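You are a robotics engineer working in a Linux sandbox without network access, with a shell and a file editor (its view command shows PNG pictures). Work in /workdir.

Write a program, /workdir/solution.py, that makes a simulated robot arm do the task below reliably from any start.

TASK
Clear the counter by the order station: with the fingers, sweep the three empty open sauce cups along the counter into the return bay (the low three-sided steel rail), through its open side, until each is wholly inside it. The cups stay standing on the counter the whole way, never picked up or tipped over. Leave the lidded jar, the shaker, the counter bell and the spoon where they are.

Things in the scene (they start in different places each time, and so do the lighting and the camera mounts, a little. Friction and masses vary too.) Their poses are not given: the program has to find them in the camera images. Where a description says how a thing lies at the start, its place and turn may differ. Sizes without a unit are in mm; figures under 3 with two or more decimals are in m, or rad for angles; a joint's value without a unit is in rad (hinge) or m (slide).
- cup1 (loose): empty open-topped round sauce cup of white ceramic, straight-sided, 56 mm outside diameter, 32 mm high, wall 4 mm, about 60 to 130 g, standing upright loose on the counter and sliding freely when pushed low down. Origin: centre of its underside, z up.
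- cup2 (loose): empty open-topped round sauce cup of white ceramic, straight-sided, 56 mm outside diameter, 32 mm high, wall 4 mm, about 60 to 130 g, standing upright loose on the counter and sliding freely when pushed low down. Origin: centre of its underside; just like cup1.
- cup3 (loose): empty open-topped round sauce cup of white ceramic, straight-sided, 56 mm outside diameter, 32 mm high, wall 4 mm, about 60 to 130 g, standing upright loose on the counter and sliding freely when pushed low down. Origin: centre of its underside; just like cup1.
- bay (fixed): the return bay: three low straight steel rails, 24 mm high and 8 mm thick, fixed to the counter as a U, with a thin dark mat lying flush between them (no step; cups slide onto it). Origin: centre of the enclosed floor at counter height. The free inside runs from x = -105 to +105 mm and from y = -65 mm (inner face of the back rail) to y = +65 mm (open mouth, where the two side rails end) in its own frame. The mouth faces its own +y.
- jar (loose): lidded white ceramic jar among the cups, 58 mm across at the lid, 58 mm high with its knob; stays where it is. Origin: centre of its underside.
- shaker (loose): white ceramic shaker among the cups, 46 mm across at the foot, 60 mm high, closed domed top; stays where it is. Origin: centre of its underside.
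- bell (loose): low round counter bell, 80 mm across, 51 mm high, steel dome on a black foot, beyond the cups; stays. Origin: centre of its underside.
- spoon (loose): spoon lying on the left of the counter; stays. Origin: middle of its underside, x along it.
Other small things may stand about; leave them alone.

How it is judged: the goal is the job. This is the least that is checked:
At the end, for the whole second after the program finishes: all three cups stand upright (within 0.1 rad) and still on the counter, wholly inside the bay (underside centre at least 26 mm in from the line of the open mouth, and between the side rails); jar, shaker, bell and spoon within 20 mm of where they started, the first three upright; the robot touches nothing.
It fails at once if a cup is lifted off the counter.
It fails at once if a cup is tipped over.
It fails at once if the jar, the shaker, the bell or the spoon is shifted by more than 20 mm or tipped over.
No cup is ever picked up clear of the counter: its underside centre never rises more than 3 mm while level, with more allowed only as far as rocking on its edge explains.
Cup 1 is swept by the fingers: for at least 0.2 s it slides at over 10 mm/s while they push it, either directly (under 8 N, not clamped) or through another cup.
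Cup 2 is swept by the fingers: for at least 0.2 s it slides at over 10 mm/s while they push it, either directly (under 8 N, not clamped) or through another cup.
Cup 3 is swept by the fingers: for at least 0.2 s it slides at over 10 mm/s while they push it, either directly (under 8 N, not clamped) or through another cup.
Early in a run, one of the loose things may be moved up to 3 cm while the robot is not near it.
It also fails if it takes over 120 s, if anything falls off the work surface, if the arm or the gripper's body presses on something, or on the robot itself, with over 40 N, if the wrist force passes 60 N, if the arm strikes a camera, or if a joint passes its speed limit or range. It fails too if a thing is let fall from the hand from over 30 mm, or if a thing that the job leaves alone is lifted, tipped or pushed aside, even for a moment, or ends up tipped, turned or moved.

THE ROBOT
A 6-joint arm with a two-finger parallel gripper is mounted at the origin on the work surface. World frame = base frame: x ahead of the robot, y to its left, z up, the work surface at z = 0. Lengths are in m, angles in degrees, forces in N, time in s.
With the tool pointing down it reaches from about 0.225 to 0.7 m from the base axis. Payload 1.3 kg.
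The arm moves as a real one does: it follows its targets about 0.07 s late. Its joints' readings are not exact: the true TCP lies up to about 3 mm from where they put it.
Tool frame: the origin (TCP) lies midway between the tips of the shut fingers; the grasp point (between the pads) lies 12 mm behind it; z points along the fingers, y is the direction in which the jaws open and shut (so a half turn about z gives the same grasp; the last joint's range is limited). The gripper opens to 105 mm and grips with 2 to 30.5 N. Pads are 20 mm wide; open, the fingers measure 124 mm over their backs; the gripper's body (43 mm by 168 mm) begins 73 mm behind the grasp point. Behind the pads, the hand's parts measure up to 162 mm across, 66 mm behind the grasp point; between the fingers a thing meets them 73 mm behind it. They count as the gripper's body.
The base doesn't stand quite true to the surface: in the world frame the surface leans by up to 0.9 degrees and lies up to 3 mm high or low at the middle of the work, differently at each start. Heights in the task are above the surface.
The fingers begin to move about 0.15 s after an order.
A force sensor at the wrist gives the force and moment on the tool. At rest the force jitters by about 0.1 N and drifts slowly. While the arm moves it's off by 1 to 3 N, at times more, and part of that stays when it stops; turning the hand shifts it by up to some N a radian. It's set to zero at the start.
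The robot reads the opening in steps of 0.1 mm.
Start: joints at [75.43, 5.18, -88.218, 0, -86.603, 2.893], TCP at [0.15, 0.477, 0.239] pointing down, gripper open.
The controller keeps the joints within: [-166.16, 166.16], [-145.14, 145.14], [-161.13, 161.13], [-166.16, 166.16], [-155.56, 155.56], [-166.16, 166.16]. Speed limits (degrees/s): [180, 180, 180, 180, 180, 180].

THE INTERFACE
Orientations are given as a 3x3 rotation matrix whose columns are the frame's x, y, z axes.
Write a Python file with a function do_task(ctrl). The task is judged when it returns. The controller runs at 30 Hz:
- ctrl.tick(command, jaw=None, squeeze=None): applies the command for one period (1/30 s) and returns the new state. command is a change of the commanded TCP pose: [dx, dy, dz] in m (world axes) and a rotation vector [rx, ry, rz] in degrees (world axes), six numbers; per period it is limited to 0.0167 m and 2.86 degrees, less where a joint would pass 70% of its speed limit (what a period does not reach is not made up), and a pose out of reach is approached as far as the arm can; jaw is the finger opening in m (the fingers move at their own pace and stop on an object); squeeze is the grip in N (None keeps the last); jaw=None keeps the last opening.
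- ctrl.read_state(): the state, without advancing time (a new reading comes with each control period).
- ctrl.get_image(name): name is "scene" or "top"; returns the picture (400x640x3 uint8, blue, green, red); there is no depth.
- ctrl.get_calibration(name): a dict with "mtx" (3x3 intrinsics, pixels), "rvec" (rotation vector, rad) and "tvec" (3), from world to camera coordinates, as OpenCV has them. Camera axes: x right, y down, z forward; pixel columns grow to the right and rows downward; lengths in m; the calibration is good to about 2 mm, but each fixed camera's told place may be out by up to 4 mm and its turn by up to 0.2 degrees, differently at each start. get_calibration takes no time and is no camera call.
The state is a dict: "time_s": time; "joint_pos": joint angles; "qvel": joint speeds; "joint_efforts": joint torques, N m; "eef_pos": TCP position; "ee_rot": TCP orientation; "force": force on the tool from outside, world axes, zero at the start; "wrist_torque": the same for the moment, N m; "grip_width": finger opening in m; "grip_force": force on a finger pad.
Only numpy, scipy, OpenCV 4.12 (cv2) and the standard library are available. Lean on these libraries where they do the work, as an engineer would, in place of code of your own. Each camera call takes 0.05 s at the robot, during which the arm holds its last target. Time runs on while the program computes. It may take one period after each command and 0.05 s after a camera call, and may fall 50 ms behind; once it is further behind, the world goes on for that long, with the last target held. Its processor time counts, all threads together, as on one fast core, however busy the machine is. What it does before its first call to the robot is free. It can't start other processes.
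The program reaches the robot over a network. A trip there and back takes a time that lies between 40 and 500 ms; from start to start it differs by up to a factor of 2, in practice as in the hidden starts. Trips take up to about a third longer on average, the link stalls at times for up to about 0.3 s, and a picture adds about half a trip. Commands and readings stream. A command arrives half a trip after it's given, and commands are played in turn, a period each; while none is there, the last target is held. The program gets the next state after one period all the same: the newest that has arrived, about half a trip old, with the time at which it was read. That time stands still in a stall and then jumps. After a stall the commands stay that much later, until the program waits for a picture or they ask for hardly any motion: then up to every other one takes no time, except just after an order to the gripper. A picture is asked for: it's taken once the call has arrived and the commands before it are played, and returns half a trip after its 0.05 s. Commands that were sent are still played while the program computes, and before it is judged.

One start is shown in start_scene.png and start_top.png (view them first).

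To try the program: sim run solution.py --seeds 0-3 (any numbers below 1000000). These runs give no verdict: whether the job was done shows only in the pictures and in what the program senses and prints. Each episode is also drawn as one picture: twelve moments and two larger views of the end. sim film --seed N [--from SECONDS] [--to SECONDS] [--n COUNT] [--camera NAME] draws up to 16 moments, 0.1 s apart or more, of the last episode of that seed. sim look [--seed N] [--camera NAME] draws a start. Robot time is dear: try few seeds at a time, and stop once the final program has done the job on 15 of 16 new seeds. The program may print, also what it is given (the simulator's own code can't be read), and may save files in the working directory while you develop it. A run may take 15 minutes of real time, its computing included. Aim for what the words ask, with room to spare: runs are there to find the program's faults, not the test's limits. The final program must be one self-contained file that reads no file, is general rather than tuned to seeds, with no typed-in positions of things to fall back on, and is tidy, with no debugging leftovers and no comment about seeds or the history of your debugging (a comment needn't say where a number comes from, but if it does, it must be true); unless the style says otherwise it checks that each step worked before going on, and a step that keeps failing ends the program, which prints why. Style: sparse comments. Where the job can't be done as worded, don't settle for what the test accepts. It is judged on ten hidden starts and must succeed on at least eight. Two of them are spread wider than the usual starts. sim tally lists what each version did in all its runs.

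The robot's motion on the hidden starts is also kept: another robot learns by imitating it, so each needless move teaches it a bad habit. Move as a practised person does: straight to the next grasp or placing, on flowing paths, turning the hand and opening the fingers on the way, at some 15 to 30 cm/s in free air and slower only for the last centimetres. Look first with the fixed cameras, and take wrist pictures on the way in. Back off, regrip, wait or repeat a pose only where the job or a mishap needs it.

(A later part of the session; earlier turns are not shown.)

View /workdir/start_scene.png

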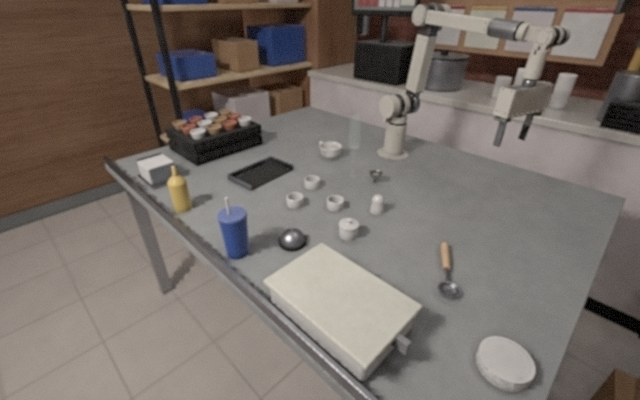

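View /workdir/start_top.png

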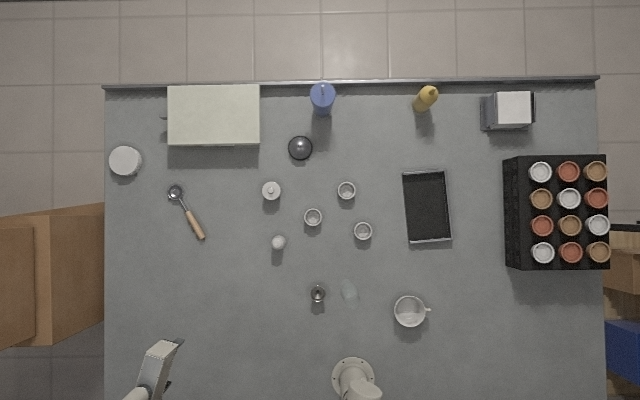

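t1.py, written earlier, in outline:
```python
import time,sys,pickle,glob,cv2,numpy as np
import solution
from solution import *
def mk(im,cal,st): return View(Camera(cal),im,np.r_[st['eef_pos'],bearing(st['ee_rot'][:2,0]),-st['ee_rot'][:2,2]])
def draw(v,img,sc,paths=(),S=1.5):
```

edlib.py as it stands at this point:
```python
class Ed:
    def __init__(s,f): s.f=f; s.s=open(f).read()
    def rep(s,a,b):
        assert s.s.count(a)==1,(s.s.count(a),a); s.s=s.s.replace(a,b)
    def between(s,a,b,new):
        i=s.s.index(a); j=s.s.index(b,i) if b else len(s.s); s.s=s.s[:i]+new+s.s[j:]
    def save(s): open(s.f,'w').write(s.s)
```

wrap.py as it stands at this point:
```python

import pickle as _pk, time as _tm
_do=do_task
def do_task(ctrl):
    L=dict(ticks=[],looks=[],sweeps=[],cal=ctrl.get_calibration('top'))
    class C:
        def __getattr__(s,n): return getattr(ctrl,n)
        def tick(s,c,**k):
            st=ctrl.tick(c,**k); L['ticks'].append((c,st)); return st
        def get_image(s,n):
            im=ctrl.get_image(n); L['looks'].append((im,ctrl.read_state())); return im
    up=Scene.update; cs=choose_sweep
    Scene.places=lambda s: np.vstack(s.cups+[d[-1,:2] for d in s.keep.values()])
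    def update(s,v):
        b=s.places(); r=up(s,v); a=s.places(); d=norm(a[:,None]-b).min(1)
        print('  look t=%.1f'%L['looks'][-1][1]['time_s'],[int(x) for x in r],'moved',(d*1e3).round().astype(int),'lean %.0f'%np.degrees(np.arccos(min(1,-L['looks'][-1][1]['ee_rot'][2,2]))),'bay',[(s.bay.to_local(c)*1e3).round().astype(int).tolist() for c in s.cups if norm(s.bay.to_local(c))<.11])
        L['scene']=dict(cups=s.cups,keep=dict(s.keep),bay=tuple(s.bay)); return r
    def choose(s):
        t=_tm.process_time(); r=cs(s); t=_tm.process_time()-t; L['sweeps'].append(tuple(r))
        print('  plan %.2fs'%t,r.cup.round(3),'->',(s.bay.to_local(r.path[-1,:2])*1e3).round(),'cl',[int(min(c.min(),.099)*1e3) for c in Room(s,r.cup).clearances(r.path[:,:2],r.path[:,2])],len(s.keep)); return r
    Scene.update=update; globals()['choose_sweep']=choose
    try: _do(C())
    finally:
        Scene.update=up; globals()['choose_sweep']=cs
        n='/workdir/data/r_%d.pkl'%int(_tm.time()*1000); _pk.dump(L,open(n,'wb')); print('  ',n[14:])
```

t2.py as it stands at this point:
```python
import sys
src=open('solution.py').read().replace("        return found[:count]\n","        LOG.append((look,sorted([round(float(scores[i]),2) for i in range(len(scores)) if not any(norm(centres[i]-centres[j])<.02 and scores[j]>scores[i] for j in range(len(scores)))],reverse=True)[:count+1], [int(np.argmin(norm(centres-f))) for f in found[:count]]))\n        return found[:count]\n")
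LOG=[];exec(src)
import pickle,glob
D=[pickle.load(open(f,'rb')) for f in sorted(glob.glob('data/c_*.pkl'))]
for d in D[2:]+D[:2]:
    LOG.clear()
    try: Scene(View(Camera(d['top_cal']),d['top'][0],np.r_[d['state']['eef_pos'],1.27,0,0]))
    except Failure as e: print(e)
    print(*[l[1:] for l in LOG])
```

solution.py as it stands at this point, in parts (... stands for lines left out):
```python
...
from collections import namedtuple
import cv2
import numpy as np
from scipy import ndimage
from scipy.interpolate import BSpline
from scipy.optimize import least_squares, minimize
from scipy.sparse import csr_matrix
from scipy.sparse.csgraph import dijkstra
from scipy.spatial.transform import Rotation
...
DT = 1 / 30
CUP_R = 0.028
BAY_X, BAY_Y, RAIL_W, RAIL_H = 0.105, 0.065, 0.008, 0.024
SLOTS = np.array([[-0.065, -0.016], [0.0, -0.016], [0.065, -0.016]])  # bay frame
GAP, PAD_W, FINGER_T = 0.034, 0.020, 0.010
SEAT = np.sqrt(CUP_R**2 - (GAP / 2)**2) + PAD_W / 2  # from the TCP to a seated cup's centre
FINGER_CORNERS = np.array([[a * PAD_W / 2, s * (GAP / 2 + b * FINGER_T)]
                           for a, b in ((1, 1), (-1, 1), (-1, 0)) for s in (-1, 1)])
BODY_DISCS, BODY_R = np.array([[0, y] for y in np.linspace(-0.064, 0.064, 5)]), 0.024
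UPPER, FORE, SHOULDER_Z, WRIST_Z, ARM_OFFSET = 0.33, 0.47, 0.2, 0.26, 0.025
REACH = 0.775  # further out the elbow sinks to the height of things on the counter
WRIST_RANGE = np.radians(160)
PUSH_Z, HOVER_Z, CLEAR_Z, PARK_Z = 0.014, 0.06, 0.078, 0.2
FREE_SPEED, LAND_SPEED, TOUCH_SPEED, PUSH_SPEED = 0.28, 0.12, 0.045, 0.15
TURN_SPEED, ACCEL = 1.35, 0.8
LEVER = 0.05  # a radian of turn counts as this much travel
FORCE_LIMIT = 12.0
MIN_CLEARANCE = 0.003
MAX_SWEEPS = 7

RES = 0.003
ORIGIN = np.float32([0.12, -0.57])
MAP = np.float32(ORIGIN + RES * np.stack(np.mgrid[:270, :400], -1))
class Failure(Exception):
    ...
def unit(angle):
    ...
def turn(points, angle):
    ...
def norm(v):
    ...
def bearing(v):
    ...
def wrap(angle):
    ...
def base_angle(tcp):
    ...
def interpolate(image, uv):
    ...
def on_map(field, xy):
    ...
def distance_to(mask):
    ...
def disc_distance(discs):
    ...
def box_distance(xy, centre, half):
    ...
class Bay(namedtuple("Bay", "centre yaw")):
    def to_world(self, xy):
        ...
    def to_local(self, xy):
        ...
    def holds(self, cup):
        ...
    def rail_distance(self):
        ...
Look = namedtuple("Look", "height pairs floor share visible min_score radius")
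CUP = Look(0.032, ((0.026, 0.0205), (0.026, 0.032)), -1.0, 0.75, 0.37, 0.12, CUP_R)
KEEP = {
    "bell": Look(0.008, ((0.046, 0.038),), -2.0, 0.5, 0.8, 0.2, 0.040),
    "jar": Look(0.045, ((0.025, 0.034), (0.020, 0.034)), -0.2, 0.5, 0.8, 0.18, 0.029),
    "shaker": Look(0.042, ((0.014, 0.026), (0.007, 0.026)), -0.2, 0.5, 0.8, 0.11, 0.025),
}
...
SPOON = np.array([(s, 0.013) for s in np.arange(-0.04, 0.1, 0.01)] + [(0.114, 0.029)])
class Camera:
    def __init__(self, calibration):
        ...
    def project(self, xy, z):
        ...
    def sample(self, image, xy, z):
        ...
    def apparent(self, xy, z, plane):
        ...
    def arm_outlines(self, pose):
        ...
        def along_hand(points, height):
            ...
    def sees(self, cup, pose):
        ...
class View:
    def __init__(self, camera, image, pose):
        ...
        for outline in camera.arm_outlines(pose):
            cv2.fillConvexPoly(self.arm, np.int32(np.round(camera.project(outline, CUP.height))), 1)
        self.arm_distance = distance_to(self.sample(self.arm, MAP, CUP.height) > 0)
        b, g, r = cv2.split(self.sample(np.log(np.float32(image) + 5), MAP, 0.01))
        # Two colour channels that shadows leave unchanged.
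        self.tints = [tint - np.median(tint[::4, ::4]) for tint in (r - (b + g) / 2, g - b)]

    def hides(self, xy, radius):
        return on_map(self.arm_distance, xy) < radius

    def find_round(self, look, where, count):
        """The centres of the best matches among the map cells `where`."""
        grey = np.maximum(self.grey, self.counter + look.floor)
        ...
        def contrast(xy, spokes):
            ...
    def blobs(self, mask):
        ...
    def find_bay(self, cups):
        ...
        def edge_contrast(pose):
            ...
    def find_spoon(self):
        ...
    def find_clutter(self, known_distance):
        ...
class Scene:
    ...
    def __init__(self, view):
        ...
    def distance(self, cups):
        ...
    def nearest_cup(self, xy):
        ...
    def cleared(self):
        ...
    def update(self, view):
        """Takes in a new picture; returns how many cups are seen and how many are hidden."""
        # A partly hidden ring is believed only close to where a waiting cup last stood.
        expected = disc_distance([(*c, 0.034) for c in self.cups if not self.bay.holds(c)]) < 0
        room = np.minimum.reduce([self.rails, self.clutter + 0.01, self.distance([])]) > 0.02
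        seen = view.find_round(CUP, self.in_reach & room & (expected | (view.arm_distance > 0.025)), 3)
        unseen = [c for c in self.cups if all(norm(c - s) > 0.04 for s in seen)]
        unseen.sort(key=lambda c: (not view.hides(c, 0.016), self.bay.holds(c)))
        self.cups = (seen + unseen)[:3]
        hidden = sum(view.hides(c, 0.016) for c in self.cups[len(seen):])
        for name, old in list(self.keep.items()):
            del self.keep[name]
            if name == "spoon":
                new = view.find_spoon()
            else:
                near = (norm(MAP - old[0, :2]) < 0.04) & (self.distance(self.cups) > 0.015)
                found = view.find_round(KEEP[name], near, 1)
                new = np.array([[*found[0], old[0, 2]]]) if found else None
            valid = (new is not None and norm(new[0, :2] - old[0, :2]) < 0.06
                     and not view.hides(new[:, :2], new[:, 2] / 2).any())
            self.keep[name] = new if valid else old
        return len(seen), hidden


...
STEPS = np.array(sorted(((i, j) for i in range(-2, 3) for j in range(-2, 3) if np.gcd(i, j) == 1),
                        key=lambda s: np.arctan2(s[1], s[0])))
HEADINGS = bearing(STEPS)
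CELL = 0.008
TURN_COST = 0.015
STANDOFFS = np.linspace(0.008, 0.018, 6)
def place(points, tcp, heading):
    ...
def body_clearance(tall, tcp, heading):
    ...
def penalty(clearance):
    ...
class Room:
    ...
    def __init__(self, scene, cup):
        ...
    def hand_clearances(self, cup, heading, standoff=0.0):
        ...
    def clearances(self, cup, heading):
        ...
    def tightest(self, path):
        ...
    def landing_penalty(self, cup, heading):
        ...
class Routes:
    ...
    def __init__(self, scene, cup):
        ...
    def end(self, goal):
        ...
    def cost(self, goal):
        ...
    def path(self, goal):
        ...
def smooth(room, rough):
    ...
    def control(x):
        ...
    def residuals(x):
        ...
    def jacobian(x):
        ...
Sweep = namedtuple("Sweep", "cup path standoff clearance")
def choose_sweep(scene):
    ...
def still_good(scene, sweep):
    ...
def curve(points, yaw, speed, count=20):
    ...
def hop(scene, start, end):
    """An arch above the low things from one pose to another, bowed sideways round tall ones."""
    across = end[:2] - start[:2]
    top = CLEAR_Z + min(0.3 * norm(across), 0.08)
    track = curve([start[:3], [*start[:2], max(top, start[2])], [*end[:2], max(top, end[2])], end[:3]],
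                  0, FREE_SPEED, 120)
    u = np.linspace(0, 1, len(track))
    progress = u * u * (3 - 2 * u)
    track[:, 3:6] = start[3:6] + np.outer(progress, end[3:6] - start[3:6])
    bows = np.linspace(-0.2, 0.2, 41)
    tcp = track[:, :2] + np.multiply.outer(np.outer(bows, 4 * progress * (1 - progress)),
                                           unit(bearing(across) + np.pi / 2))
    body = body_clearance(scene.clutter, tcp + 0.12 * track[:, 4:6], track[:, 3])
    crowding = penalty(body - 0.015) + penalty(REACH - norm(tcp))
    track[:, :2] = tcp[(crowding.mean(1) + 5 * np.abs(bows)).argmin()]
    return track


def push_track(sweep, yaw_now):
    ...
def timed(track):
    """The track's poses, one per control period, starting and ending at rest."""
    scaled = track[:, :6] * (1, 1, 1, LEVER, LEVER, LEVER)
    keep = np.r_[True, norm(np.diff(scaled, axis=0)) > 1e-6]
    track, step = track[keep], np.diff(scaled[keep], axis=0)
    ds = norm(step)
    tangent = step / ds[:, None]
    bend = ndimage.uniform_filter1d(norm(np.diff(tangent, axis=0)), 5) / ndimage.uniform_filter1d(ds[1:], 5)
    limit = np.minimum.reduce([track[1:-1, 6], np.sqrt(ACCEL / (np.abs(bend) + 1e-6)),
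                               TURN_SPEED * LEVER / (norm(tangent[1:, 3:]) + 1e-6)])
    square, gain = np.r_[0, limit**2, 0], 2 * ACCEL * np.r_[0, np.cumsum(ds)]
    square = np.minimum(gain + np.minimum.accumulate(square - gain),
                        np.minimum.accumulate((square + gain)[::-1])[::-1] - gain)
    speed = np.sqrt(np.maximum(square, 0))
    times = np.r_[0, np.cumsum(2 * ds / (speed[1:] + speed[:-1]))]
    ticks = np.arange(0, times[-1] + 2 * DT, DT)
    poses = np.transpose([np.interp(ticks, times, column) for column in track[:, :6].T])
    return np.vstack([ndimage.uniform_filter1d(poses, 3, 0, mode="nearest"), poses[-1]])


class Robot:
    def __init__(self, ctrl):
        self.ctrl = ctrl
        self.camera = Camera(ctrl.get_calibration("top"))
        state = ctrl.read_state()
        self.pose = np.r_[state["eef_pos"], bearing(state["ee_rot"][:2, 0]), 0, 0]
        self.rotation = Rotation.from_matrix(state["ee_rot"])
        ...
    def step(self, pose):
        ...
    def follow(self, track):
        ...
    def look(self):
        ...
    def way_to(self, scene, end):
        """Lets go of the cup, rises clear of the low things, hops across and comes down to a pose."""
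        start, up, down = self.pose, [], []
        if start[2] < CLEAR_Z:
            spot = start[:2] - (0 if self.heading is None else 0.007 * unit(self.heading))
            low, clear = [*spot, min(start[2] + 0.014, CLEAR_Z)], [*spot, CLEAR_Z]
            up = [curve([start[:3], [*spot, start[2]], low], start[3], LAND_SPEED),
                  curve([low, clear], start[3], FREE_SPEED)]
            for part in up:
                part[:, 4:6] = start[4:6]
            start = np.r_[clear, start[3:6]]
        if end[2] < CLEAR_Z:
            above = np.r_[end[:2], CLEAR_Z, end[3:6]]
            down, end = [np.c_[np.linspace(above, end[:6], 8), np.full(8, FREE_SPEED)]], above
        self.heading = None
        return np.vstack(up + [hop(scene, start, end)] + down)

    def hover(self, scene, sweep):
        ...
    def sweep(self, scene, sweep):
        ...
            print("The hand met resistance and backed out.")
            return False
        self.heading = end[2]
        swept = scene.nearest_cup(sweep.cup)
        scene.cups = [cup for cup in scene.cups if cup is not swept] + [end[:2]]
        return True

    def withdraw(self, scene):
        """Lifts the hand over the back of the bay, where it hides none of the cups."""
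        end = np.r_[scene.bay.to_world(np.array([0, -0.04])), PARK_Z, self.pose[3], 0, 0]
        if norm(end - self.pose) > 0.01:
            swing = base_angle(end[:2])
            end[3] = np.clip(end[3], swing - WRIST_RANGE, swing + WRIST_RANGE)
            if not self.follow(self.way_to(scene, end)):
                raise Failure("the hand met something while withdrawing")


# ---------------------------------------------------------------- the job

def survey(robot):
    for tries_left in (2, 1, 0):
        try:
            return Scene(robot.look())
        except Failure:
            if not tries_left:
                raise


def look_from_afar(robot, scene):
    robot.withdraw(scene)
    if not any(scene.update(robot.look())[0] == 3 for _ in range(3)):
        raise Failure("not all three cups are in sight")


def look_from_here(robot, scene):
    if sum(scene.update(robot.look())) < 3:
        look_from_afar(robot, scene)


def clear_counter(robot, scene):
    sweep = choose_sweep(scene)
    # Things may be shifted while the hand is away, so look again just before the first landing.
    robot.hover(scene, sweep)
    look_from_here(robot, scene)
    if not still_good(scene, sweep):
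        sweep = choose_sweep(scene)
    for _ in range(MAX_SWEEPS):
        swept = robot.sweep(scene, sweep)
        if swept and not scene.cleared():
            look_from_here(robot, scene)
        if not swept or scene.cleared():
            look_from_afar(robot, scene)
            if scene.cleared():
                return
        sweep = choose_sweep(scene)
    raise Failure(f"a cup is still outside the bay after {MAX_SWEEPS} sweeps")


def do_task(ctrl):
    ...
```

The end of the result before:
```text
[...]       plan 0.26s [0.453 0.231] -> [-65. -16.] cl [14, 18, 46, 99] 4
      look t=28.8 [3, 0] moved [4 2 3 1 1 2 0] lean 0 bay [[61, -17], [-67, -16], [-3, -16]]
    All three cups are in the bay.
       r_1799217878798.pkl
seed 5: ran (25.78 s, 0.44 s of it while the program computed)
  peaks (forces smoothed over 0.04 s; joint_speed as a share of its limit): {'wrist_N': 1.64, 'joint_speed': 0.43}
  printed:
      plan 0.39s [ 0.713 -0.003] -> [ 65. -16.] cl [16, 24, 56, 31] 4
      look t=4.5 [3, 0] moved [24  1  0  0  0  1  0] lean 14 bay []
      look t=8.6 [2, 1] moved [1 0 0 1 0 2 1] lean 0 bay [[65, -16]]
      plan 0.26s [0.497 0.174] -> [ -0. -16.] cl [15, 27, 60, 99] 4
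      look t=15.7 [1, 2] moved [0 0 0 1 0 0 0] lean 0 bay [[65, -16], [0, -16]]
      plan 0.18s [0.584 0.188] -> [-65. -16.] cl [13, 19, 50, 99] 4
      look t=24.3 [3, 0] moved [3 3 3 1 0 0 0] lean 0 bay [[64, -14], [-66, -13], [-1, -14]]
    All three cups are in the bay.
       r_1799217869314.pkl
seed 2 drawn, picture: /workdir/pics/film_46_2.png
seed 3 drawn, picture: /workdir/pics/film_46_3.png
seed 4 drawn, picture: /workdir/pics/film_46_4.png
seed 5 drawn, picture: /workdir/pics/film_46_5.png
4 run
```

```bash
cd /workdir; cat > t6.py <<'E'
from t1 import *
ims=[]; rows=[]
for f in sorted(glob.glob('data/r_*.pkl'))[-4:]:
    L=pickle.load(open(f,'rb')); vs=[mk(im,L['cal'],st) for im,st in L['looks']]
    sc=Scene(vs[0]); sc.update(vs[1]); ims.append(draw(vs[1],L['looks'][1][0],sc))
    t=np.array([s['time_s'] for _,s in L['ticks']]); c=np.array([c for c,_ in L['ticks']]); z=np.array([s['eef_pos'][2] for _,s in L['ticks']]); F=np.array([norm(s['force']) for _,s in L['ticks']])
    o=np.full((170,1575,3),255,'u1')
    for y,col in ((norm(c[:,:3])*30/.3,(255,0,0)),(norm(c[:,3:])/2.86,(0,160,0)),(z/.25,(0,0,255)),(F/10,(0,0,0))):
        cv2.polylines(o,[np.int32(np.c_[t*46,165-160*y])],False,col,1,16)
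    rows.append(o)
cv2.imwrite('m.png',np.vstack([np.hstack(ims[:3])]+rows))
E
python3 t6.py
```

View /workdir/m.png

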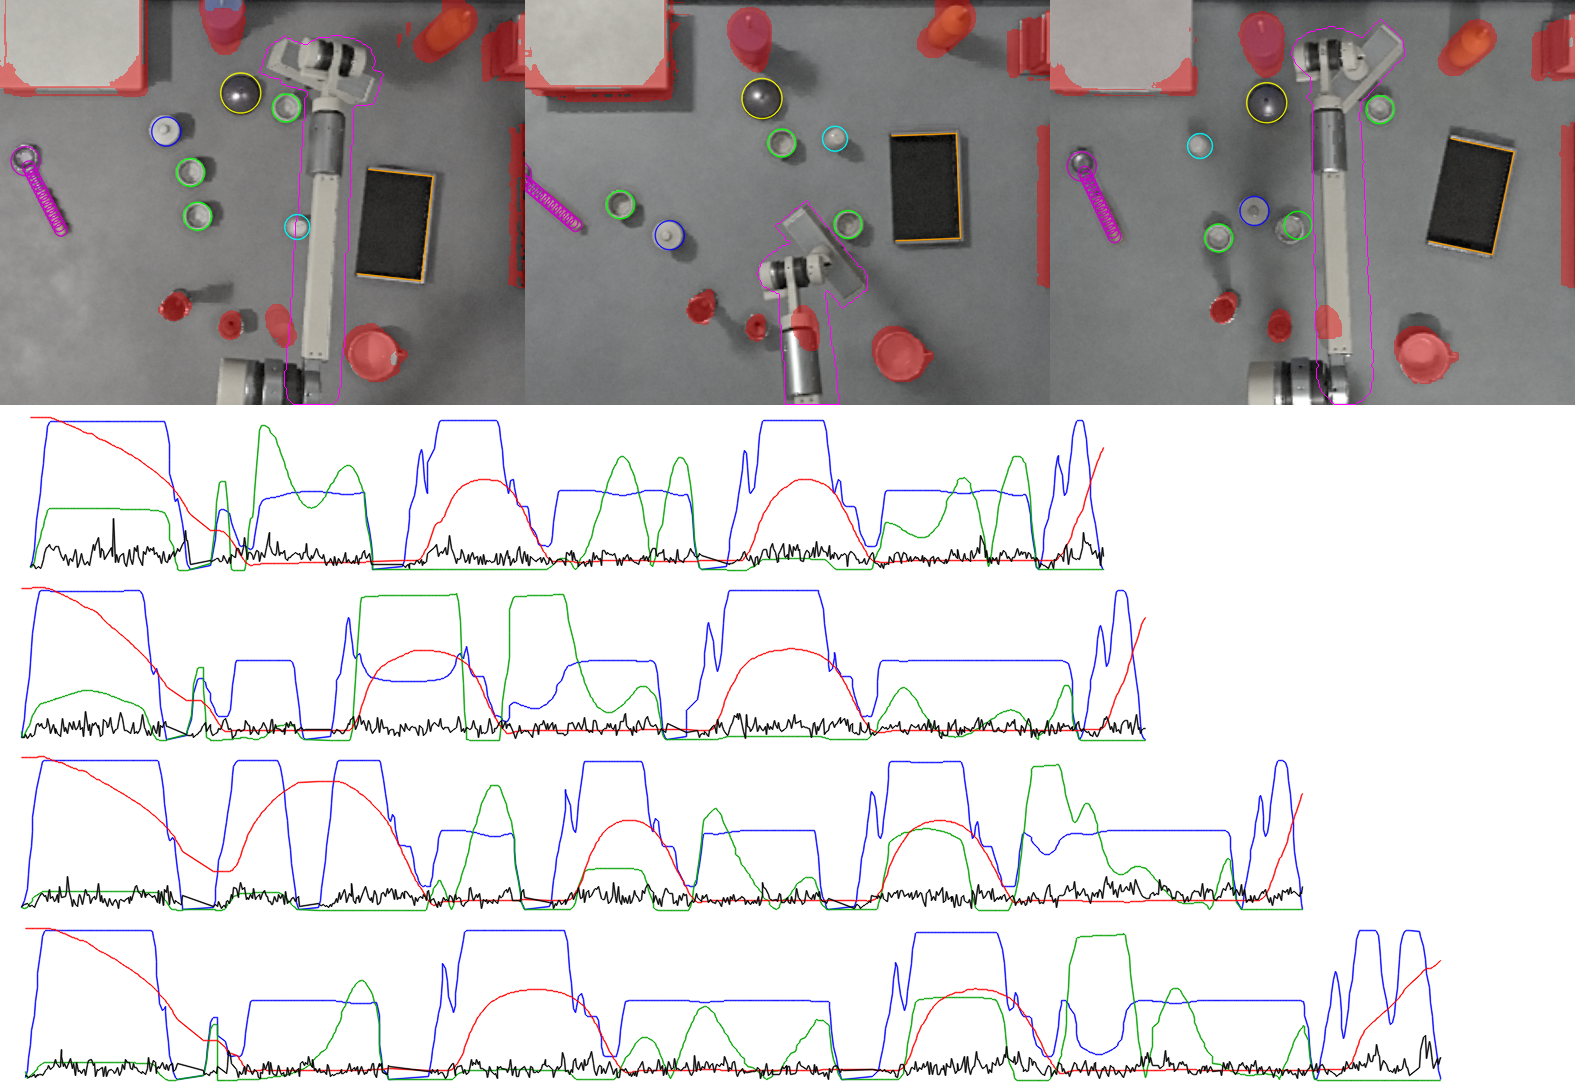

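```bash
cd /workdir; python3 - <<'E'
from edlib import Ed
e=Ed('solution.py')
e.rep("bows = np.linspace(-0.2, 0.2, 41)","bows = norm(across) * np.linspace(-0.3, 0.3, 31)")
e.rep("curve([low, clear], start[3], FREE_SPEED)","curve([low, clear], start[3], LAND_SPEED)")
e.rep("np.full(8, FREE_SPEED)","np.full(8, LAND_SPEED)")
e.rep("0.28, 0.12, 0.045, 0.15","0.28, 0.13, 0.045, 0.15")
e.between("    ticks = np.arange(0, times","class Robot",'''    ticks = np.arange(-DT, times[-1] + 3 * DT, DT)
    poses = np.transpose([np.interp(ticks, times, column) for column in track[:, :6].T])
    return ndimage.uniform_filter1d(poses, 5, 0, mode="nearest")


''')
e.between("    def withdraw","# ------",'''    def withdraw(self, scene):
        """Lifts the hand over the back of the bay, far enough to hide none of the cups."""
        cups = scene.cups + list(scene.bay.to_world(SLOTS))
        for back in np.arange(0.02, 0.17, 0.02):
            spot = scene.bay.to_world(np.array([0, -back]))
            yaw = np.clip(self.pose[3], base_angle(spot) - WRIST_RANGE, base_angle(spot) + WRIST_RANGE)
            end = np.r_[spot, PARK_Z, yaw, 0, 0]
            if all(self.camera.sees(cup, end) for cup in cups):
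                break
        if norm(end - self.pose) > 0.01 and not self.follow(self.way_to(scene, end)):
            raise Failure("the hand met something while withdrawing")


''')
e.rep("returns how many cups are seen and how many are hidden.","returns the last known places of the cups it does not show.")
e.rep("        hidden = sum(view.hides(c, 0.016) for c in self.cups[len(seen):])\n","")
e.rep("return len(seen), hidden","return self.cups[len(seen):]")
e.rep("(not view.hides(c, 0.016),","(not view.hides(c),")
e.rep("def hides(self, xy, radius):","def hides(self, xy, radius=0.016):")
e.between("def look_from_afar","def clear_counter",'''def look_from_afar(robot, scene):
    robot.withdraw(scene)
    if all(scene.update(robot.look()) for _ in range(3)):
        raise Failure("not all three cups are in sight")


def look_from_here(robot, scene, matters):
    """Steps back for a better view only if a cup that matters is not where it should show."""
    view = robot.look()
    if any(matters(cup) and not view.hides(cup) for cup in scene.update(view)):
        look_from_afar(robot, scene)


''')
e.rep('''    look_from_here(robot, scene)
    if not still''','''    look_from_here(robot, scene, lambda cup: norm(cup - sweep.cup) < 0.1)
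    if not still''')
e.rep("            look_from_here(robot, scene)\n","            look_from_here(robot, scene, lambda cup: not scene.bay.holds(cup))\n")
e.save()
e=Ed('wrap.py'); e.rep("[int(x) for x in r]","'unseen',len(r)"); e.save()
E
cat solution.py
```

```text
"""Sweep three sauce cups into the return bay.

The half-open fingers form a fork that keeps a round cup centred while it is pushed.
Each sweep is routed round the other things by a search over the cup's place and the
fork's heading, then smoothed. Things are found with the top camera.
"""
from collections import namedtuple

import cv2
import numpy as np
from scipy import ndimage
from scipy.interpolate import BSpline
from scipy.optimize import least_squares, minimize
from scipy.sparse import csr_matrix
from scipy.sparse.csgraph import dijkstra
from scipy.spatial.transform import Rotation

cv2.setNumThreads(1)

DT = 1 / 30
CUP_R = 0.028
BAY_X, BAY_Y, RAIL_W, RAIL_H = 0.105, 0.065, 0.008, 0.024
SLOTS = np.array([[-0.065, -0.016], [0.0, -0.016], [0.065, -0.016]])  # bay frame

GAP, PAD_W, FINGER_T = 0.034, 0.020, 0.010
SEAT = np.sqrt(CUP_R**2 - (GAP / 2)**2) + PAD_W / 2  # from the TCP to a seated cup's centre
FINGER_CORNERS = np.array([[a * PAD_W / 2, s * (GAP / 2 + b * FINGER_T)]
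                           for a, b in ((1, 1), (-1, 1), (-1, 0)) for s in (-1, 1)])
BODY_DISCS, BODY_R = np.array([[0, y] for y in np.linspace(-0.064, 0.064, 5)]), 0.024
UPPER, FORE, SHOULDER_Z, WRIST_Z, ARM_OFFSET = 0.33, 0.47, 0.2, 0.26, 0.025
REACH = 0.775  # further out the elbow sinks to the height of things on the counter
WRIST_RANGE = np.radians(160)
PUSH_Z, HOVER_Z, CLEAR_Z, PARK_Z = 0.014, 0.06, 0.078, 0.2
FREE_SPEED, LAND_SPEED, TOUCH_SPEED, PUSH_SPEED = 0.28, 0.13, 0.045, 0.15
TURN_SPEED, ACCEL = 1.35, 0.8
LEVER = 0.05  # a radian of turn counts as this much travel
FORCE_LIMIT = 12.0
MIN_CLEARANCE = 0.003
MAX_SWEEPS = 7

RES = 0.003
ORIGIN = np.float32([0.12, -0.57])
MAP = np.float32(ORIGIN + RES * np.stack(np.mgrid[:270, :400], -1))


class Failure(Exception):
    pass


def unit(angle):
    return np.stack([np.cos(angle), np.sin(angle)], -1)


def turn(points, angle):
    c, s, x, y = np.cos(angle), np.sin(angle), points[..., 0], points[..., 1]
    return np.stack([c * x - s * y, s * x + c * y], -1)


def norm(v):
    return np.sqrt(np.einsum("...i,...i", v, v))


def bearing(v):
    return np.arctan2(v[..., 1], v[..., 0])


def wrap(angle):
    return (angle + np.pi) % (2 * np.pi) - np.pi


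def base_angle(tcp):
    return bearing(tcp) + np.arcsin(ARM_OFFSET / norm(tcp))


def interpolate(image, uv):
    count = uv.size // 2
    rows = np.zeros((count // 128 + 1, 128, 2), np.float32)  # remap limits the length of a side
    rows.reshape(-1)[:uv.size] = uv.ravel()
    out = cv2.remap(image, rows, None, cv2.INTER_LINEAR, borderMode=cv2.BORDER_REPLICATE)
    return out.reshape(rows.size // 2, -1)[:count].reshape(uv.shape[:-1] + image.shape[2:])


def on_map(field, xy):
    uv = np.stack([xy[..., 1] - ORIGIN[1], xy[..., 0] - ORIGIN[0]], -1, dtype=np.float32)
    return interpolate(field, uv / RES)


def distance_to(mask):
    return cv2.distanceTransform(np.uint8(~mask), cv2.DIST_L2, cv2.DIST_MASK_PRECISE) * np.float32(RES)


def disc_distance(discs):
    x, y = MAP[:, :1, 0], MAP[:1, :, 1]
    field = np.ones(MAP.shape[:2], np.float32)
    for cx, cy, r in np.float32(discs):
        field = np.minimum(field, np.sqrt((x - cx)**2 + (y - cy)**2) - r)
    return field


def box_distance(xy, centre, half):
    return norm(np.maximum(np.abs(xy - centre) - half, 0))


class Bay(namedtuple("Bay", "centre yaw")):
    def to_world(self, xy):
        return self.centre + turn(xy, self.yaw)

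    def to_local(self, xy):
        return turn(xy - self.centre, -self.yaw)

    def holds(self, cup):
        x, y = self.to_local(cup)
        return abs(x) < BAY_X and -BAY_Y < y < BAY_Y - CUP_R - 0.012

    def rail_distance(self):
        xy = self.to_local(MAP)
        xy[..., 0] = np.abs(xy[..., 0])
        w = RAIL_W / 2
        side = box_distance(xy, (BAY_X + w, -w), (w, BAY_Y + w))
        back = box_distance(xy, (0, -BAY_Y - w), (BAY_X, w))
        return np.float32(np.minimum(side, back))


# ---------------------------------------------------------------- seeing

# A round thing shows as pairs of (brighter, darker) ring radii at some height. Brightness is
# cut off at `floor` from the counter's, so that a dark surround does not make a thing white.
# It is scored on the weakest `share` of its visible outline, if at least `visible` of that shows.
Look = namedtuple("Look", "height pairs floor share visible min_score radius")
CUP = Look(0.032, ((0.026, 0.0205), (0.026, 0.032)), -1.0, 0.75, 0.37, 0.12, CUP_R)
KEEP = {
    "bell": Look(0.008, ((0.046, 0.038),), -2.0, 0.5, 0.8, 0.2, 0.040),
    "jar": Look(0.045, ((0.025, 0.034), (0.020, 0.034)), -0.2, 0.5, 0.8, 0.18, 0.029),
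    "shaker": Look(0.042, ((0.014, 0.026), (0.007, 0.026)), -0.2, 0.5, 0.8, 0.11, 0.025),
}
# Discs covering the spoon: (distance from the handle's middle towards the bowl, radius).
SPOON = np.array([(s, 0.013) for s in np.arange(-0.04, 0.1, 0.01)] + [(0.114, 0.029)])


class Camera:
    def __init__(self, calibration):
        rotation, shift = cv2.Rodrigues(np.asarray(calibration["rvec"], float))[0], np.ravel(calibration["tvec"])
        self.matrix = calibration["mtx"] @ np.c_[rotation, shift]
        self.eye = -rotation.T @ shift

    def project(self, xy, z):
        m = self.matrix
        homography = np.c_[m[:, :2], m[:, 2] * z + m[:, 3]]
        return cv2.perspectiveTransform(np.float32(xy).reshape(-1, 1, 2), homography).reshape(xy.shape)

    def sample(self, image, xy, z):
        return interpolate(image, self.project(xy, z))

    def apparent(self, xy, z, plane):
        """Where on a lower plane a point of height z appears to be."""
        return self.eye[:2] + (xy - self.eye[:2]) * (self.eye[2] - plane) / (self.eye[2] - z)

    def arm_outlines(self, pose):
        """Outlines of what the fingers, hand and forearm hide at the height of the cups' rims."""
        def along_hand(points, height):
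            return pose[:2] + height * pose[4:6] + points, pose[2] + height

        ring = unit(np.arange(12) * np.pi / 6)
        corners = np.array([[1, 1], [1, -1], [-1, 1], [-1, -1]])
        centre, z = along_hand(0, WRIST_Z)
        swing, span, rise = base_angle(centre), norm(centre), z - SHOULDER_Z
        chord = np.hypot(span, rise)
        lift = np.arctan2(rise, span) + np.arccos(min(1, (UPPER**2 + chord**2 - FORE**2) / (2 * UPPER * chord)))
        wrist = [along_hand(turn(ring * (0.036, 0.056) + (0, ARM_OFFSET), swing), WRIST_Z + h) for h in (-0.02, 0.03)]
        forearm = centre + turn(0.034 * ring + (0, ARM_OFFSET), swing), z + 0.02
        elbow = UPPER * np.cos(lift) * unit(swing) + 0.04 * ring, SHOULDER_Z + UPPER * np.sin(lift)
        parts = [[along_hand(turn(corners * (0.014, 0.031), pose[3]), h) for h in (0, 0.08)],
                 [along_hand(turn(corners * (0.026, 0.088), pose[3]), h) for h in (0.08, 0.18)],
                 [along_hand(0.03 * ring, h) for h in (0.18, WRIST_Z)], wrist, [forearm, elbow]]
        return [cv2.convexHull(np.float32(np.vstack([self.apparent(*end, CUP.height) for end in part])))
                for part in parts]

    def sees(self, cup, pose):
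        """Whether nothing but the fingers would cover any of the cup."""
        return all(cv2.pointPolygonTest(outline, tuple(map(float, cup)), True) < -CUP_R - 0.006
                   for outline in self.arm_outlines(pose)[1:])


class View:
    def __init__(self, camera, image, pose):
        self.camera, self.sample = camera, camera.sample
        self.grey = np.log(cv2.cvtColor(np.float32(image), cv2.COLOR_BGR2GRAY) + 5)
        self.counter = np.median(self.sample(self.grey, MAP[::4, ::4], 0))
        self.arm = np.zeros(self.grey.shape, np.uint8)
        for outline in camera.arm_outlines(pose):
            cv2.fillConvexPoly(self.arm, np.int32(np.round(camera.project(outline, CUP.height))), 1)
        self.arm_distance = distance_to(self.sample(self.arm, MAP, CUP.height) > 0)
        b, g, r = cv2.split(self.sample(np.log(np.float32(image) + 5), MAP, 0.01))
        # Two colour channels that shadows leave unchanged.
        self.tints = [tint - np.median(tint[::4, ::4]) for tint in (r - (b + g) / 2, g - b)]

    def hides(self, xy, radius=0.016):
        return on_map(self.arm_distance, xy) < radius

    def find_round(self, look, where, count):
        """The centres of the best matches among the map cells `where`."""
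        grey = np.maximum(self.grey, self.counter + look.floor)
        grey[self.arm > 0] = np.nan
        radii = set(sum(look.pairs, ()))

        def contrast(xy, spokes):
            rays = np.float32(unit(np.arange(spokes) * 2 * np.pi / spokes))[:, None]
            ring = {r: self.sample(grey, xy + r * rays, look.height) for r in radii}
            steps = np.sort([ring[a] - ring[b] for a, b in look.pairs], 1)
            shown = np.isfinite(steps).sum(1, keepdims=True)
            used = np.maximum(1, np.round(look.share * shown)).astype(int)
            means = np.take_along_axis(steps.cumsum(1), used - 1, 1) / used
            return np.where(shown >= look.visible * spokes, means, -1).min(0)[0]

        if not where.any():
            return []
        rough = np.full(where.shape, -1, np.float32)
        rough[where] = contrast(MAP[where], 8)
        peaks = where & (rough == cv2.dilate(rough, np.ones((9, 9), np.uint8)))
        centres = MAP[peaks][np.argsort(-rough[peaks])[:4 * count + 2]]
        patch = np.mgrid[-3:4, -3:4].reshape(2, -1).T
        for step in (0.0015, 0.0005):
            trials = centres[:, None] + step * patch
            scores = contrast(trials.reshape(-1, 2), 24).reshape(len(centres), -1)
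            centres = trials[np.arange(len(centres)), scores.argmax(1)]
        scores, found = scores.max(1), []
        for i in np.argsort(-scores):
            if scores[i] > look.min_score and all(norm(centres[i] - c) > 0.04 for c in found):
                found.append(centres[i])
        return found[:count]

    def blobs(self, mask):
        """Each blob's centre, length, width, direction and the share of its box that it fills."""
        for contour in cv2.findContours(np.uint8(mask), cv2.RETR_EXTERNAL, cv2.CHAIN_APPROX_NONE)[0]:
            if len(contour) > 30:
                centre, sides, _ = cv2.minAreaRect(contour)
                m = cv2.moments(contour)
                yaw = np.arctan2(2 * m["mu11"], m["mu02"] - m["mu20"]) / 2
                fill = m["m00"] / max(sides[0] * sides[1], 1)
                yield ORIGIN + RES * np.array(centre[::-1]), RES * max(sides), RES * min(sides), yaw, fill

    def find_bay(self, cups):
        flat = cv2.GaussianBlur(self.sample(self.grey, MAP, RAIL_H / 2), (0, 0), 1)
        mats = []
        for depth in (0.45, 0.6, 0.8):
            dark = cv2.morphologyEx(np.uint8(flat < self.counter - depth), cv2.MORPH_OPEN, np.ones((11, 11)))
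            mats += [(abs(length - 2 * BAY_X) + abs(width - 2 * BAY_Y) + 0.1 * (1 - fill), *centre, yaw)
                     for centre, length, width, yaw, fill in self.blobs(dark)]
        if not mats or min(mats)[0] > 0.06:
            raise Failure("the bay is not in sight")
        _, x, y, yaw = min(mats)
        if Bay(np.array([x, y]), yaw).to_local(np.mean(cups, 0))[1] < 0:
            yaw += np.pi
        along = np.linspace(-0.85, 0.85, 24)

        def edge_contrast(pose):
            bay, total = Bay(pose[:2], pose[2]), 0
            for nx, ny, z in ((1, 0, RAIL_H), (-1, 0, RAIL_H), (0, -1, RAIL_H), (0, 1, 0)):
                edge = np.c_[nx + abs(ny) * along, ny + abs(nx) * along] * (BAY_X, BAY_Y)
                across = 0.0025 * np.array([[[nx, ny]], [[-nx, -ny]]])
                outer, inner = self.sample(self.grey, bay.to_world(edge + across), z)
                total += np.minimum(outer - inner, 1).mean()
            return -total

        simplex = [x, y, yaw] + np.vstack([np.zeros(3), np.diag([0.003, 0.003, 0.02])])
        fit = minimize(edge_contrast, simplex[0], method="Nelder-Mead",
                       options=dict(initial_simplex=simplex, xatol=5e-4, fatol=0.01, maxfev=80))
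        return Bay(fit.x[:2], fit.x[2])

    def find_spoon(self):
        warm = cv2.GaussianBlur(self.tints[0], (0, 0), 0.8)
        handles = [(abs(length - 0.095) + abs(width - 0.02), *centre, yaw)
                   for centre, length, width, yaw, _ in self.blobs(warm > 0.12)]
        if not handles or min(handles)[0] > 0.025:
            return None
        _, x, y, yaw = min(handles)
        bowl = 0.022 * unit(np.arange(24) * np.pi / 12)[:, None] * np.array([[0.6], [0.8], [1], [1.2]])
        ends = [np.c_[(x, y) + SPOON[:, :1] * unit(a), SPOON[:, 1]] for a in (yaw, yaw + np.pi)]
        return max(ends, key=lambda discs: self.sample(self.grey, discs[-1, :2] + bowl, 0.015).std(1).mean())

    def find_clutter(self, known_distance):
        """The map cells that are neither bare counter nor a known thing or its shadow."""
        unknown = known_distance > 0.012
        flat = cv2.GaussianBlur(self.sample(self.grey, MAP, 0.01), (0, 0), 0.6)
        nearby = cv2.medianBlur(np.uint8(45 * np.where(unknown, flat, self.counter)), 51) / 45
        flat -= np.clip(nearby, self.counter - 0.15, self.counter)
        levels = [np.uint8(np.clip(128.5 + 1000 * unknown * cv2.GaussianBlur(tint, (0, 0), 2), 0, 255))
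                  for tint in self.tints]
        odd = np.hypot(*[np.float32(level) - cv2.medianBlur(level, 51) for level in levels])
        odd += 20 * np.minimum(cv2.GaussianBlur(flat, (0, 0), 2), 0)  # shadows are slightly tinted
        peak = cv2.dilate(odd, np.ones((11, 11)))
        bright, dark = cv2.dilate(flat, None), cv2.erode(flat, None)
        edge = (bright - dark > 0.6) | ((bright - dark > 0.22) & (bright > 0.27))
        mask = edge | (flat < -0.7) | ((peak > 12) & (odd > np.maximum(7, 0.45 * peak)))
        labels, count = ndimage.label(mask & unknown, np.ones((3, 3)))
        real = np.zeros(count + 1, bool)
        for label, cells in ndimage.value_indices(labels, ignore_value=0).items():
            d = known_distance[cells]
            real[label] = len(d) > 35 and (d.min() > 0.018 or d.max() > 0.075)
        # The top of a tall thing stands nearer to the camera's foot than it appears on the map.
        return real[labels] | (on_map(np.float32(real[labels]), self.camera.apparent(MAP, 0.07, 0)) > 0.5)


class Scene:
    """What is known about the counter; a thing hidden by the arm keeps its last place."""

    def __init__(self, view):
        self.in_reach = np.abs(norm(MAP) - 0.53) < 0.25
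        self.cups = view.find_round(CUP, self.in_reach, 3)
        if len(self.cups) < 3:
            raise Failure(f"only {len(self.cups)} cups are in sight")
        self.bay = view.find_bay(self.cups)
        self.rails = self.bay.rail_distance()
        to_bay = box_distance(self.bay.to_local(MAP), 0, (BAY_X + RAIL_W, BAY_Y + RAIL_W))
        spoon = view.find_spoon()
        self.keep = {} if spoon is None else {"spoon": spoon}
        near_cups = (norm(MAP - np.mean(self.cups, 0)) < 0.38) & (norm(MAP) < 0.82) & (to_bay > 0)
< truncated lines 318-417 >
...e).reshape(cost.shape)
        ahead = np.clip(self.node + (STEPS[:, 0] * cost.shape[1] + STEPS[:, 1]) * len(STEPS), 0, cost.size - 1)
        targets = np.stack([ahead, np.roll(self.node, 1, 2), np.roll(self.node, -1, 2)], -1)
        lengths = np.c_[CELL * norm(STEPS), np.full((len(STEPS), 2), TURN_COST)]
        weights = lengths * (cost[..., None] + cost.ravel()[targets]) / 2
        # One more node, the source, leads to every heading at the cup.
        weights = np.r_[weights.ravel(), 1e-6 + self.room.landing_penalty(cup, HEADINGS)]
        targets = np.r_[targets.ravel(), self.node[-low[0], -low[1]]]
        graph = csr_matrix((weights, targets, np.r_[np.arange(cost.size + 1) * 3, len(targets)]),
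                           shape=(cost.size + 1,) * 2)
        self.total, self.parent = dijkstra(graph, indices=cost.size, return_predecessors=True)

    def end(self, goal):
        nodes = self.node[tuple(np.round((goal - self.xy[0, 0]) / CELL).astype(int))]
        return nodes[self.total[nodes].argmin()]

    def cost(self, goal):
        return self.total[self.end(goal)]

    def path(self, goal):
        """The smoothed way to the goal, as rows of the cup's x, y and the fork's heading."""
        chain = [self.end(goal)]
        while self.parent[chain[-1]] != self.node.size:
            chain.append(self.parent[chain[-1]])
        i, j, k = np.unravel_index(chain[::-1], self.node.shape)
        rough = np.c_[self.xy[i, j], np.unwrap(HEADINGS[k])]
        return smooth(self.room, np.vstack([rough, [*goal, rough[-1, 2]]]))


def smooth(room, rough):
    scale = np.array([1, 1, 0.02])
    arc = np.r_[0, np.cumsum(norm(np.diff(rough * scale, axis=0)) + 1e-6)]
    count = int(arc[-1] / 0.035) + 4
    knots = np.r_[[0] * 3, np.linspace(0, 1, count - 2), [1] * 3]
    u = np.linspace(0, 1, 5 * count)
    ds = arc[-1] * u[1]
    basis = BSpline.design_matrix(u, knots, 3).toarray()
    first = np.linalg.lstsq(basis, np.c_[[np.interp(u * arc[-1], arc, c) for c in rough.T]].T, rcond=None)[0]
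    first[[0, -1], :2] = rough[[0, -1], :2]
    free = np.ones(first.shape, bool)
    free[[0, -1], :2] = False
    shifts = (np.eye(first.size).reshape(-1, count, 3) / scale)[free.ravel()]

    def control(x):
        return first + np.tensordot(x, shifts, 1)

    def residuals(x):
        path = basis @ control(x)
        cup, heading = path[..., :2], path[..., 2]
        rate = np.diff(path, axis=1) / ds
        bend = np.diff(rate, axis=1) / ds
        slip = wrap(bearing(rate) - (heading[:, 1:] + heading[:, :-1]) / 2)
        terms = [0.7 * norm(rate[..., :2]), 0.04 * rate[..., 2], 0.03 * bend[..., 0], 0.03 * bend[..., 1],
                 0.001 * bend[..., 2], 3 * slip + 40 * slip**3]
        terms += [np.sqrt(penalty(c)) for c in room.clearances(cup, heading)]
        terms.append(np.sqrt(room.landing_penalty(cup[:, :1], heading[:, :1]) / ds))
        return np.hstack(terms)

    def jacobian(x):
        probes = 3e-4 * np.eye(len(x))
        plus, minus = np.split(residuals(np.vstack([x + probes, x - probes])), 2)
        return (plus - minus).T / 6e-4

    fit = least_squares(lambda x: residuals(x[None])[0], np.zeros(len(shifts)), jacobian,
                        x_scale=0.01, ftol=2e-3, max_nfev=25)
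    return BSpline(knots, control(fit.x), 3)(np.linspace(0, 1, 20 * count))


Sweep = namedtuple("Sweep", "cup path standoff clearance")


def choose_sweep(scene):
    """The easiest cup goes next; the bay is filled from its more awkward end to the other."""
    slots = scene.bay.to_world(SLOTS)
    routes = [Routes(scene, cup) for cup in scene.cups if not scene.bay.holds(cup)]
    taken = {norm(slots - cup).argmin() for cup in scene.cups if scene.bay.holds(cup)}
    if taken and 1 not in taken:
        goal = slots[1]
    else:
        goal = max((slots[k] for k in {0, 2} - taken), key=lambda slot: sum(r.cost(slot) for r in routes))
    route = min(routes, key=lambda r: r.cost(goal))
    room, cup, path = route.room, route.cup, route.path(goal)
    # A cup that starts close against something may still be led away from it.
    if room.tightest(path) < min(MIN_CLEARANCE, on_map(room.low, cup) - CUP_R - 0.001):
        raise Failure(f"there is no clear way for the cup at {cup.round(3)}")
    behind = [min(room.hand_clearances(cup, path[0, 2], s)) for s in STANDOFFS]
    to_cup = np.hypot(SEAT - PAD_W / 2 + STANDOFFS, GAP / 2) - CUP_R
    return Sweep(cup, path, STANDOFFS[np.minimum(behind, to_cup).argmax()], room.tightest(path))


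def still_good(scene, sweep):
    cup = scene.nearest_cup(sweep.cup)
    if norm(cup - sweep.cup) > 0.003:
        return False
    room = Room(scene, cup)
    landing = room.hand_clearances(cup, sweep.path[0, 2], sweep.standoff)
    return min(room.tightest(sweep.path), *landing) > min(sweep.clearance, 0.014) - 0.003


# ---------------------------------------------------------------- moving
# A pose is the TCP's x, y, z, the hand's yaw and its lean towards x and y.
# A track is an array of poses, each followed by the speed allowed there.

def curve(points, yaw, speed, count=20):
    degree = len(points) - 1
    xyz = BSpline(np.repeat([0.0, 1.0], degree + 1), np.array(points), degree)(np.linspace(0, 1, count))
    return np.c_[xyz, np.tile([yaw, 0, 0, speed], (count, 1))]


def hop(scene, start, end):
    """An arch above the low things from one pose to another, bowed sideways round tall ones."""
    across = end[:2] - start[:2]
    top = CLEAR_Z + min(0.3 * norm(across), 0.08)
    track = curve([start[:3], [*start[:2], max(top, start[2])], [*end[:2], max(top, end[2])], end[:3]],
                  0, FREE_SPEED, 120)
    u = np.linspace(0, 1, len(track))
    progress = u * u * (3 - 2 * u)
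    track[:, 3:6] = start[3:6] + np.outer(progress, end[3:6] - start[3:6])
    bows = norm(across) * np.linspace(-0.3, 0.3, 31)
    tcp = track[:, :2] + np.multiply.outer(np.outer(bows, 4 * progress * (1 - progress)),
                                           unit(bearing(across) + np.pi / 2))
    body = body_clearance(scene.clutter, tcp + 0.12 * track[:, 4:6], track[:, 3])
    crowding = penalty(body - 0.015) + penalty(REACH - norm(tcp))
    track[:, :2] = tcp[(crowding.mean(1) + 5 * np.abs(bows)).argmin()]
    return track


def push_track(sweep, yaw_now):
    """The way down behind the cup and on as far as the last joint allows, and the cup's last pose."""
    heading = sweep.path[:, 2]
    tcp = sweep.path[:, :2] - SEAT * unit(heading)
    options = []
    for half_turns in range(-3, 4):
        yaw = heading + half_turns * np.pi
        within = np.abs(base_angle(tcp) - yaw) < WRIST_RANGE
        options.append((np.cumprod(within).sum(), -abs(yaw[0] - yaw_now), yaw))
    count, _, yaw = max(options, key=lambda option: option[:2])
    travelled = np.r_[0, np.cumsum(norm(np.diff(tcp, axis=0)))]
    speed = np.where(travelled < 0.005, TOUCH_SPEED, PUSH_SPEED)
    push = np.c_[tcp, np.full(len(tcp), PUSH_Z), yaw, np.zeros_like(tcp), speed][:count]
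    ahead = unit(heading[0])
    spot = tcp[0] - sweep.standoff * ahead
    low, level = [*spot, PUSH_Z + 0.012], [*(spot + 0.008 * ahead), PUSH_Z]
    track = np.vstack([curve([[*spot, HOVER_Z], low], yaw[0], LAND_SPEED),
                       curve([low, [*spot, PUSH_Z], level], yaw[0], LAND_SPEED),
                       curve([level, push[0, :3]], yaw[0], TOUCH_SPEED), push])
    return track, sweep.path[count - 1]


def timed(track):
    """The track's poses, one per control period, starting and ending at rest."""
    scaled = track[:, :6] * (1, 1, 1, LEVER, LEVER, LEVER)
    keep = np.r_[True, norm(np.diff(scaled, axis=0)) > 1e-6]
    track, step = track[keep], np.diff(scaled[keep], axis=0)
    ds = norm(step)
    tangent = step / ds[:, None]
    bend = ndimage.uniform_filter1d(norm(np.diff(tangent, axis=0)), 5) / ndimage.uniform_filter1d(ds[1:], 5)
    limit = np.minimum.reduce([track[1:-1, 6], np.sqrt(ACCEL / (np.abs(bend) + 1e-6)),
                               TURN_SPEED * LEVER / (norm(tangent[1:, 3:]) + 1e-6)])
    square, gain = np.r_[0, limit**2, 0], 2 * ACCEL * np.r_[0, np.cumsum(ds)]
    square = np.minimum(gain + np.minimum.accumulate(square - gain),
                        np.minimum.accumulate((square + gain)[::-1])[::-1] - gain)
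    speed = np.sqrt(np.maximum(square, 0))
    times = np.r_[0, np.cumsum(2 * ds / (speed[1:] + speed[:-1]))]
    ticks = np.arange(-DT, times[-1] + 3 * DT, DT)
    poses = np.transpose([np.interp(ticks, times, column) for column in track[:, :6].T])
    return ndimage.uniform_filter1d(poses, 5, 0, mode="nearest")


class Robot:
    def __init__(self, ctrl):
        self.ctrl = ctrl
        self.camera = Camera(ctrl.get_calibration("top"))
        state = ctrl.read_state()
        self.pose = np.r_[state["eef_pos"], bearing(state["ee_rot"][:2, 0]), 0, 0]
        self.rotation = Rotation.from_matrix(state["ee_rot"])
        self.heading = None  # the way the fork faces while it is against a cup

    def step(self, pose):
        rotation = Rotation.from_rotvec([-pose[5], pose[4], 0]) * Rotation.from_euler("xz", [np.pi, pose[3]])
        spin = (rotation * self.rotation.inv()).as_rotvec(degrees=True)
        spin /= max(1, norm(spin) / 2.8)
        state = self.ctrl.tick([*(pose[:3] - self.pose[:3]), *spin], jaw=GAP)
        self.pose, self.rotation = pose.copy(), Rotation.from_rotvec(spin, degrees=True) * self.rotation
        return state

    def follow(self, track):
        """Returns False, having backed out, if the hand meets resistance."""
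        poses = timed(track)
        rest = self.ctrl.read_state()["force"]
        for i, pose in enumerate(poses):
            if norm(self.step(pose)["force"] - rest) > FORCE_LIMIT:
                for back in poses[i::-1][:20]:
                    self.step(back)
                return False
        return True

    def look(self):
        image = self.ctrl.get_image("top")
        state = self.ctrl.read_state()
        # What the controller drops from a command is not made up, so catch up with any shortfall.
        if np.abs(state["qvel"]).max() < 1:
            rotation = Rotation.from_matrix(state["ee_rot"])
            if norm(state["eef_pos"] - self.pose[:3]) > 0.004 or not rotation.approx_equal(self.rotation, 0.02):
                self.pose[:3], self.rotation = state["eef_pos"], rotation
        return View(self.camera, image, self.pose)

    def way_to(self, scene, end):
        """Lets go of the cup, rises clear of the low things, hops across and comes down to a pose."""
        start, up, down = self.pose, [], []
        if start[2] < CLEAR_Z:
            spot = start[:2] - (0 if self.heading is None else 0.007 * unit(self.heading))
            low, clear = [*spot, min(start[2] + 0.014, CLEAR_Z)], [*spot, CLEAR_Z]
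            up = [curve([start[:3], [*spot, start[2]], low], start[3], LAND_SPEED),
                  curve([low, clear], start[3], LAND_SPEED)]
            for part in up:
                part[:, 4:6] = start[4:6]
            start = np.r_[clear, start[3:6]]
        if end[2] < CLEAR_Z:
            above = np.r_[end[:2], CLEAR_Z, end[3:6]]
            down, end = [np.c_[np.linspace(above, end[:6], 8), np.full(8, LAND_SPEED)]], above
        self.heading = None
        return np.vstack(up + [hop(scene, start, end)] + down)

    def hover(self, scene, sweep):
        """Goes to just above the landing spot, leaning as little as keeps the cup in sight."""
        upright = push_track(sweep, self.pose[3])[0][0, :6]
        leans = [size * unit(k * np.pi / 6) for size in np.arange(0, 0.41, 0.05) for k in range(12 if size else 1)]
        poses = (np.r_[upright[:4], lean] for lean in leans
                 if body_clearance(scene.clutter, upright[:2] + 0.12 * lean, upright[3]) > 0.015)
        pose = next((pose for pose in poses if self.camera.sees(sweep.cup, pose)), upright)
        if not self.follow(self.way_to(scene, pose)):
            raise Failure("the hand met something on the way to the cups")

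    def sweep(self, scene, sweep):
        track, end = push_track(sweep, self.pose[3])
        if norm(track[0, :4] - self.pose[:4]) < 0.005:
            track[:20, :6] += np.outer(np.linspace(1, 0, 20), self.pose - track[0, :6])
        else:
            track = np.vstack([self.way_to(scene, track[0]), track])
        if not self.follow(track):
            print("The hand met resistance and backed out.")
            return False
        self.heading = end[2]
        swept = scene.nearest_cup(sweep.cup)
        scene.cups = [cup for cup in scene.cups if cup is not swept] + [end[:2]]
        return True

    def withdraw(self, scene):
        """Lifts the hand over the back of the bay, far enough to hide none of the cups."""
        cups = scene.cups + list(scene.bay.to_world(SLOTS))
        for back in np.arange(0.02, 0.17, 0.02):
            spot = scene.bay.to_world(np.array([0, -back]))
            yaw = np.clip(self.pose[3], base_angle(spot) - WRIST_RANGE, base_angle(spot) + WRIST_RANGE)
            end = np.r_[spot, PARK_Z, yaw, 0, 0]
            if all(self.camera.sees(cup, end) for cup in cups):
                break
        if norm(end - self.pose) > 0.01 and not self.follow(self.way_to(scene, end)):
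            raise Failure("the hand met something while withdrawing")


# ---------------------------------------------------------------- the job

def survey(robot):
    for tries_left in (2, 1, 0):
        try:
            return Scene(robot.look())
        except Failure:
            if not tries_left:
                raise


def look_from_afar(robot, scene):
    robot.withdraw(scene)
    if all(scene.update(robot.look()) for _ in range(3)):
        raise Failure("not all three cups are in sight")


def look_from_here(robot, scene, matters):
    """Steps back for a better view only if a cup that matters is not where it should show."""
    view = robot.look()
    if any(matters(cup) and not view.hides(cup) for cup in scene.update(view)):
        look_from_afar(robot, scene)


def clear_counter(robot, scene):
    sweep = choose_sweep(scene)
    # Things may be shifted while the hand is away, so look again just before the first landing.
    robot.hover(scene, sweep)
    look_from_here(robot, scene, lambda cup: norm(cup - sweep.cup) < 0.1)
    if not still_good(scene, sweep):
        sweep = choose_sweep(scene)
    for _ in range(MAX_SWEEPS):
        swept = robot.sweep(scene, sweep)
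        if swept and not scene.cleared():
            look_from_here(robot, scene, lambda cup: not scene.bay.holds(cup))
        if not swept or scene.cleared():
            look_from_afar(robot, scene)
            if scene.cleared():
                return
        sweep = choose_sweep(scene)
    raise Failure(f"a cup is still outside the bay after {MAX_SWEEPS} sweeps")


def do_task(ctrl):
    robot = Robot(ctrl)
    try:
        clear_counter(robot, survey(robot))
        print("All three cups are in the bay.")
    except Failure as why:
        print(f"Stopped: {why}.")
```

```bash
cd /workdir; python3 - <<'E'
from edlib import Ed
e=Ed('solution.py')
e.rep("that shadows leave unchanged","that shadows hardly change")
e.rep("0.014, 0.06, 0.078, 0.2","0.014, 0.06, 0.082, 0.2")
e.rep("[1] < 0:\n            yaw += np.pi","[1] < 0:  # the mouth faces the cups\n            yaw += np.pi")
e.rep('''        rotation, shift = cv2.Rodrigues(np.asarray(calibration["rvec"], float))[0], np.ravel(calibration["tvec"])
''','''        rotation = cv2.Rodrigues(np.asarray(calibration["rvec"], float))[0]
        shift = np.ravel(calibration["tvec"])
''')
e.rep('''        wrist = [along_hand(turn(ring * (0.036, 0.056) + (0, ARM_OFFSET), swing), WRIST_Z + h) for h in (-0.02, 0.03)]
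''','''        motor = turn(ring * (0.036, 0.056) + (0, ARM_OFFSET), swing)
        wrist = [along_hand(motor, WRIST_Z + h) for h in (-0.02, 0.03)]
''')
e.save()
E
for s in $(seq 10 25); do echo $s $(sim look --seed $s --camera top); done > looks.txt; python3 - <<'E'
import cv2,pickle,glob,numpy as np
D=[pickle.load(open(f,'rb')) for f in sorted(glob.glob('data/c_*.pkl'))][2:]
for l in open('looks.txt'):
    s,_,f=l.split(); a=cv2.imread(f).astype('f4'); k=np.argmin([abs(a-d['top'][0]).mean() for d in D])
    if k in (8,12,16,21): print(s,end=',')
E
```

```text
10,14,18,23,
```

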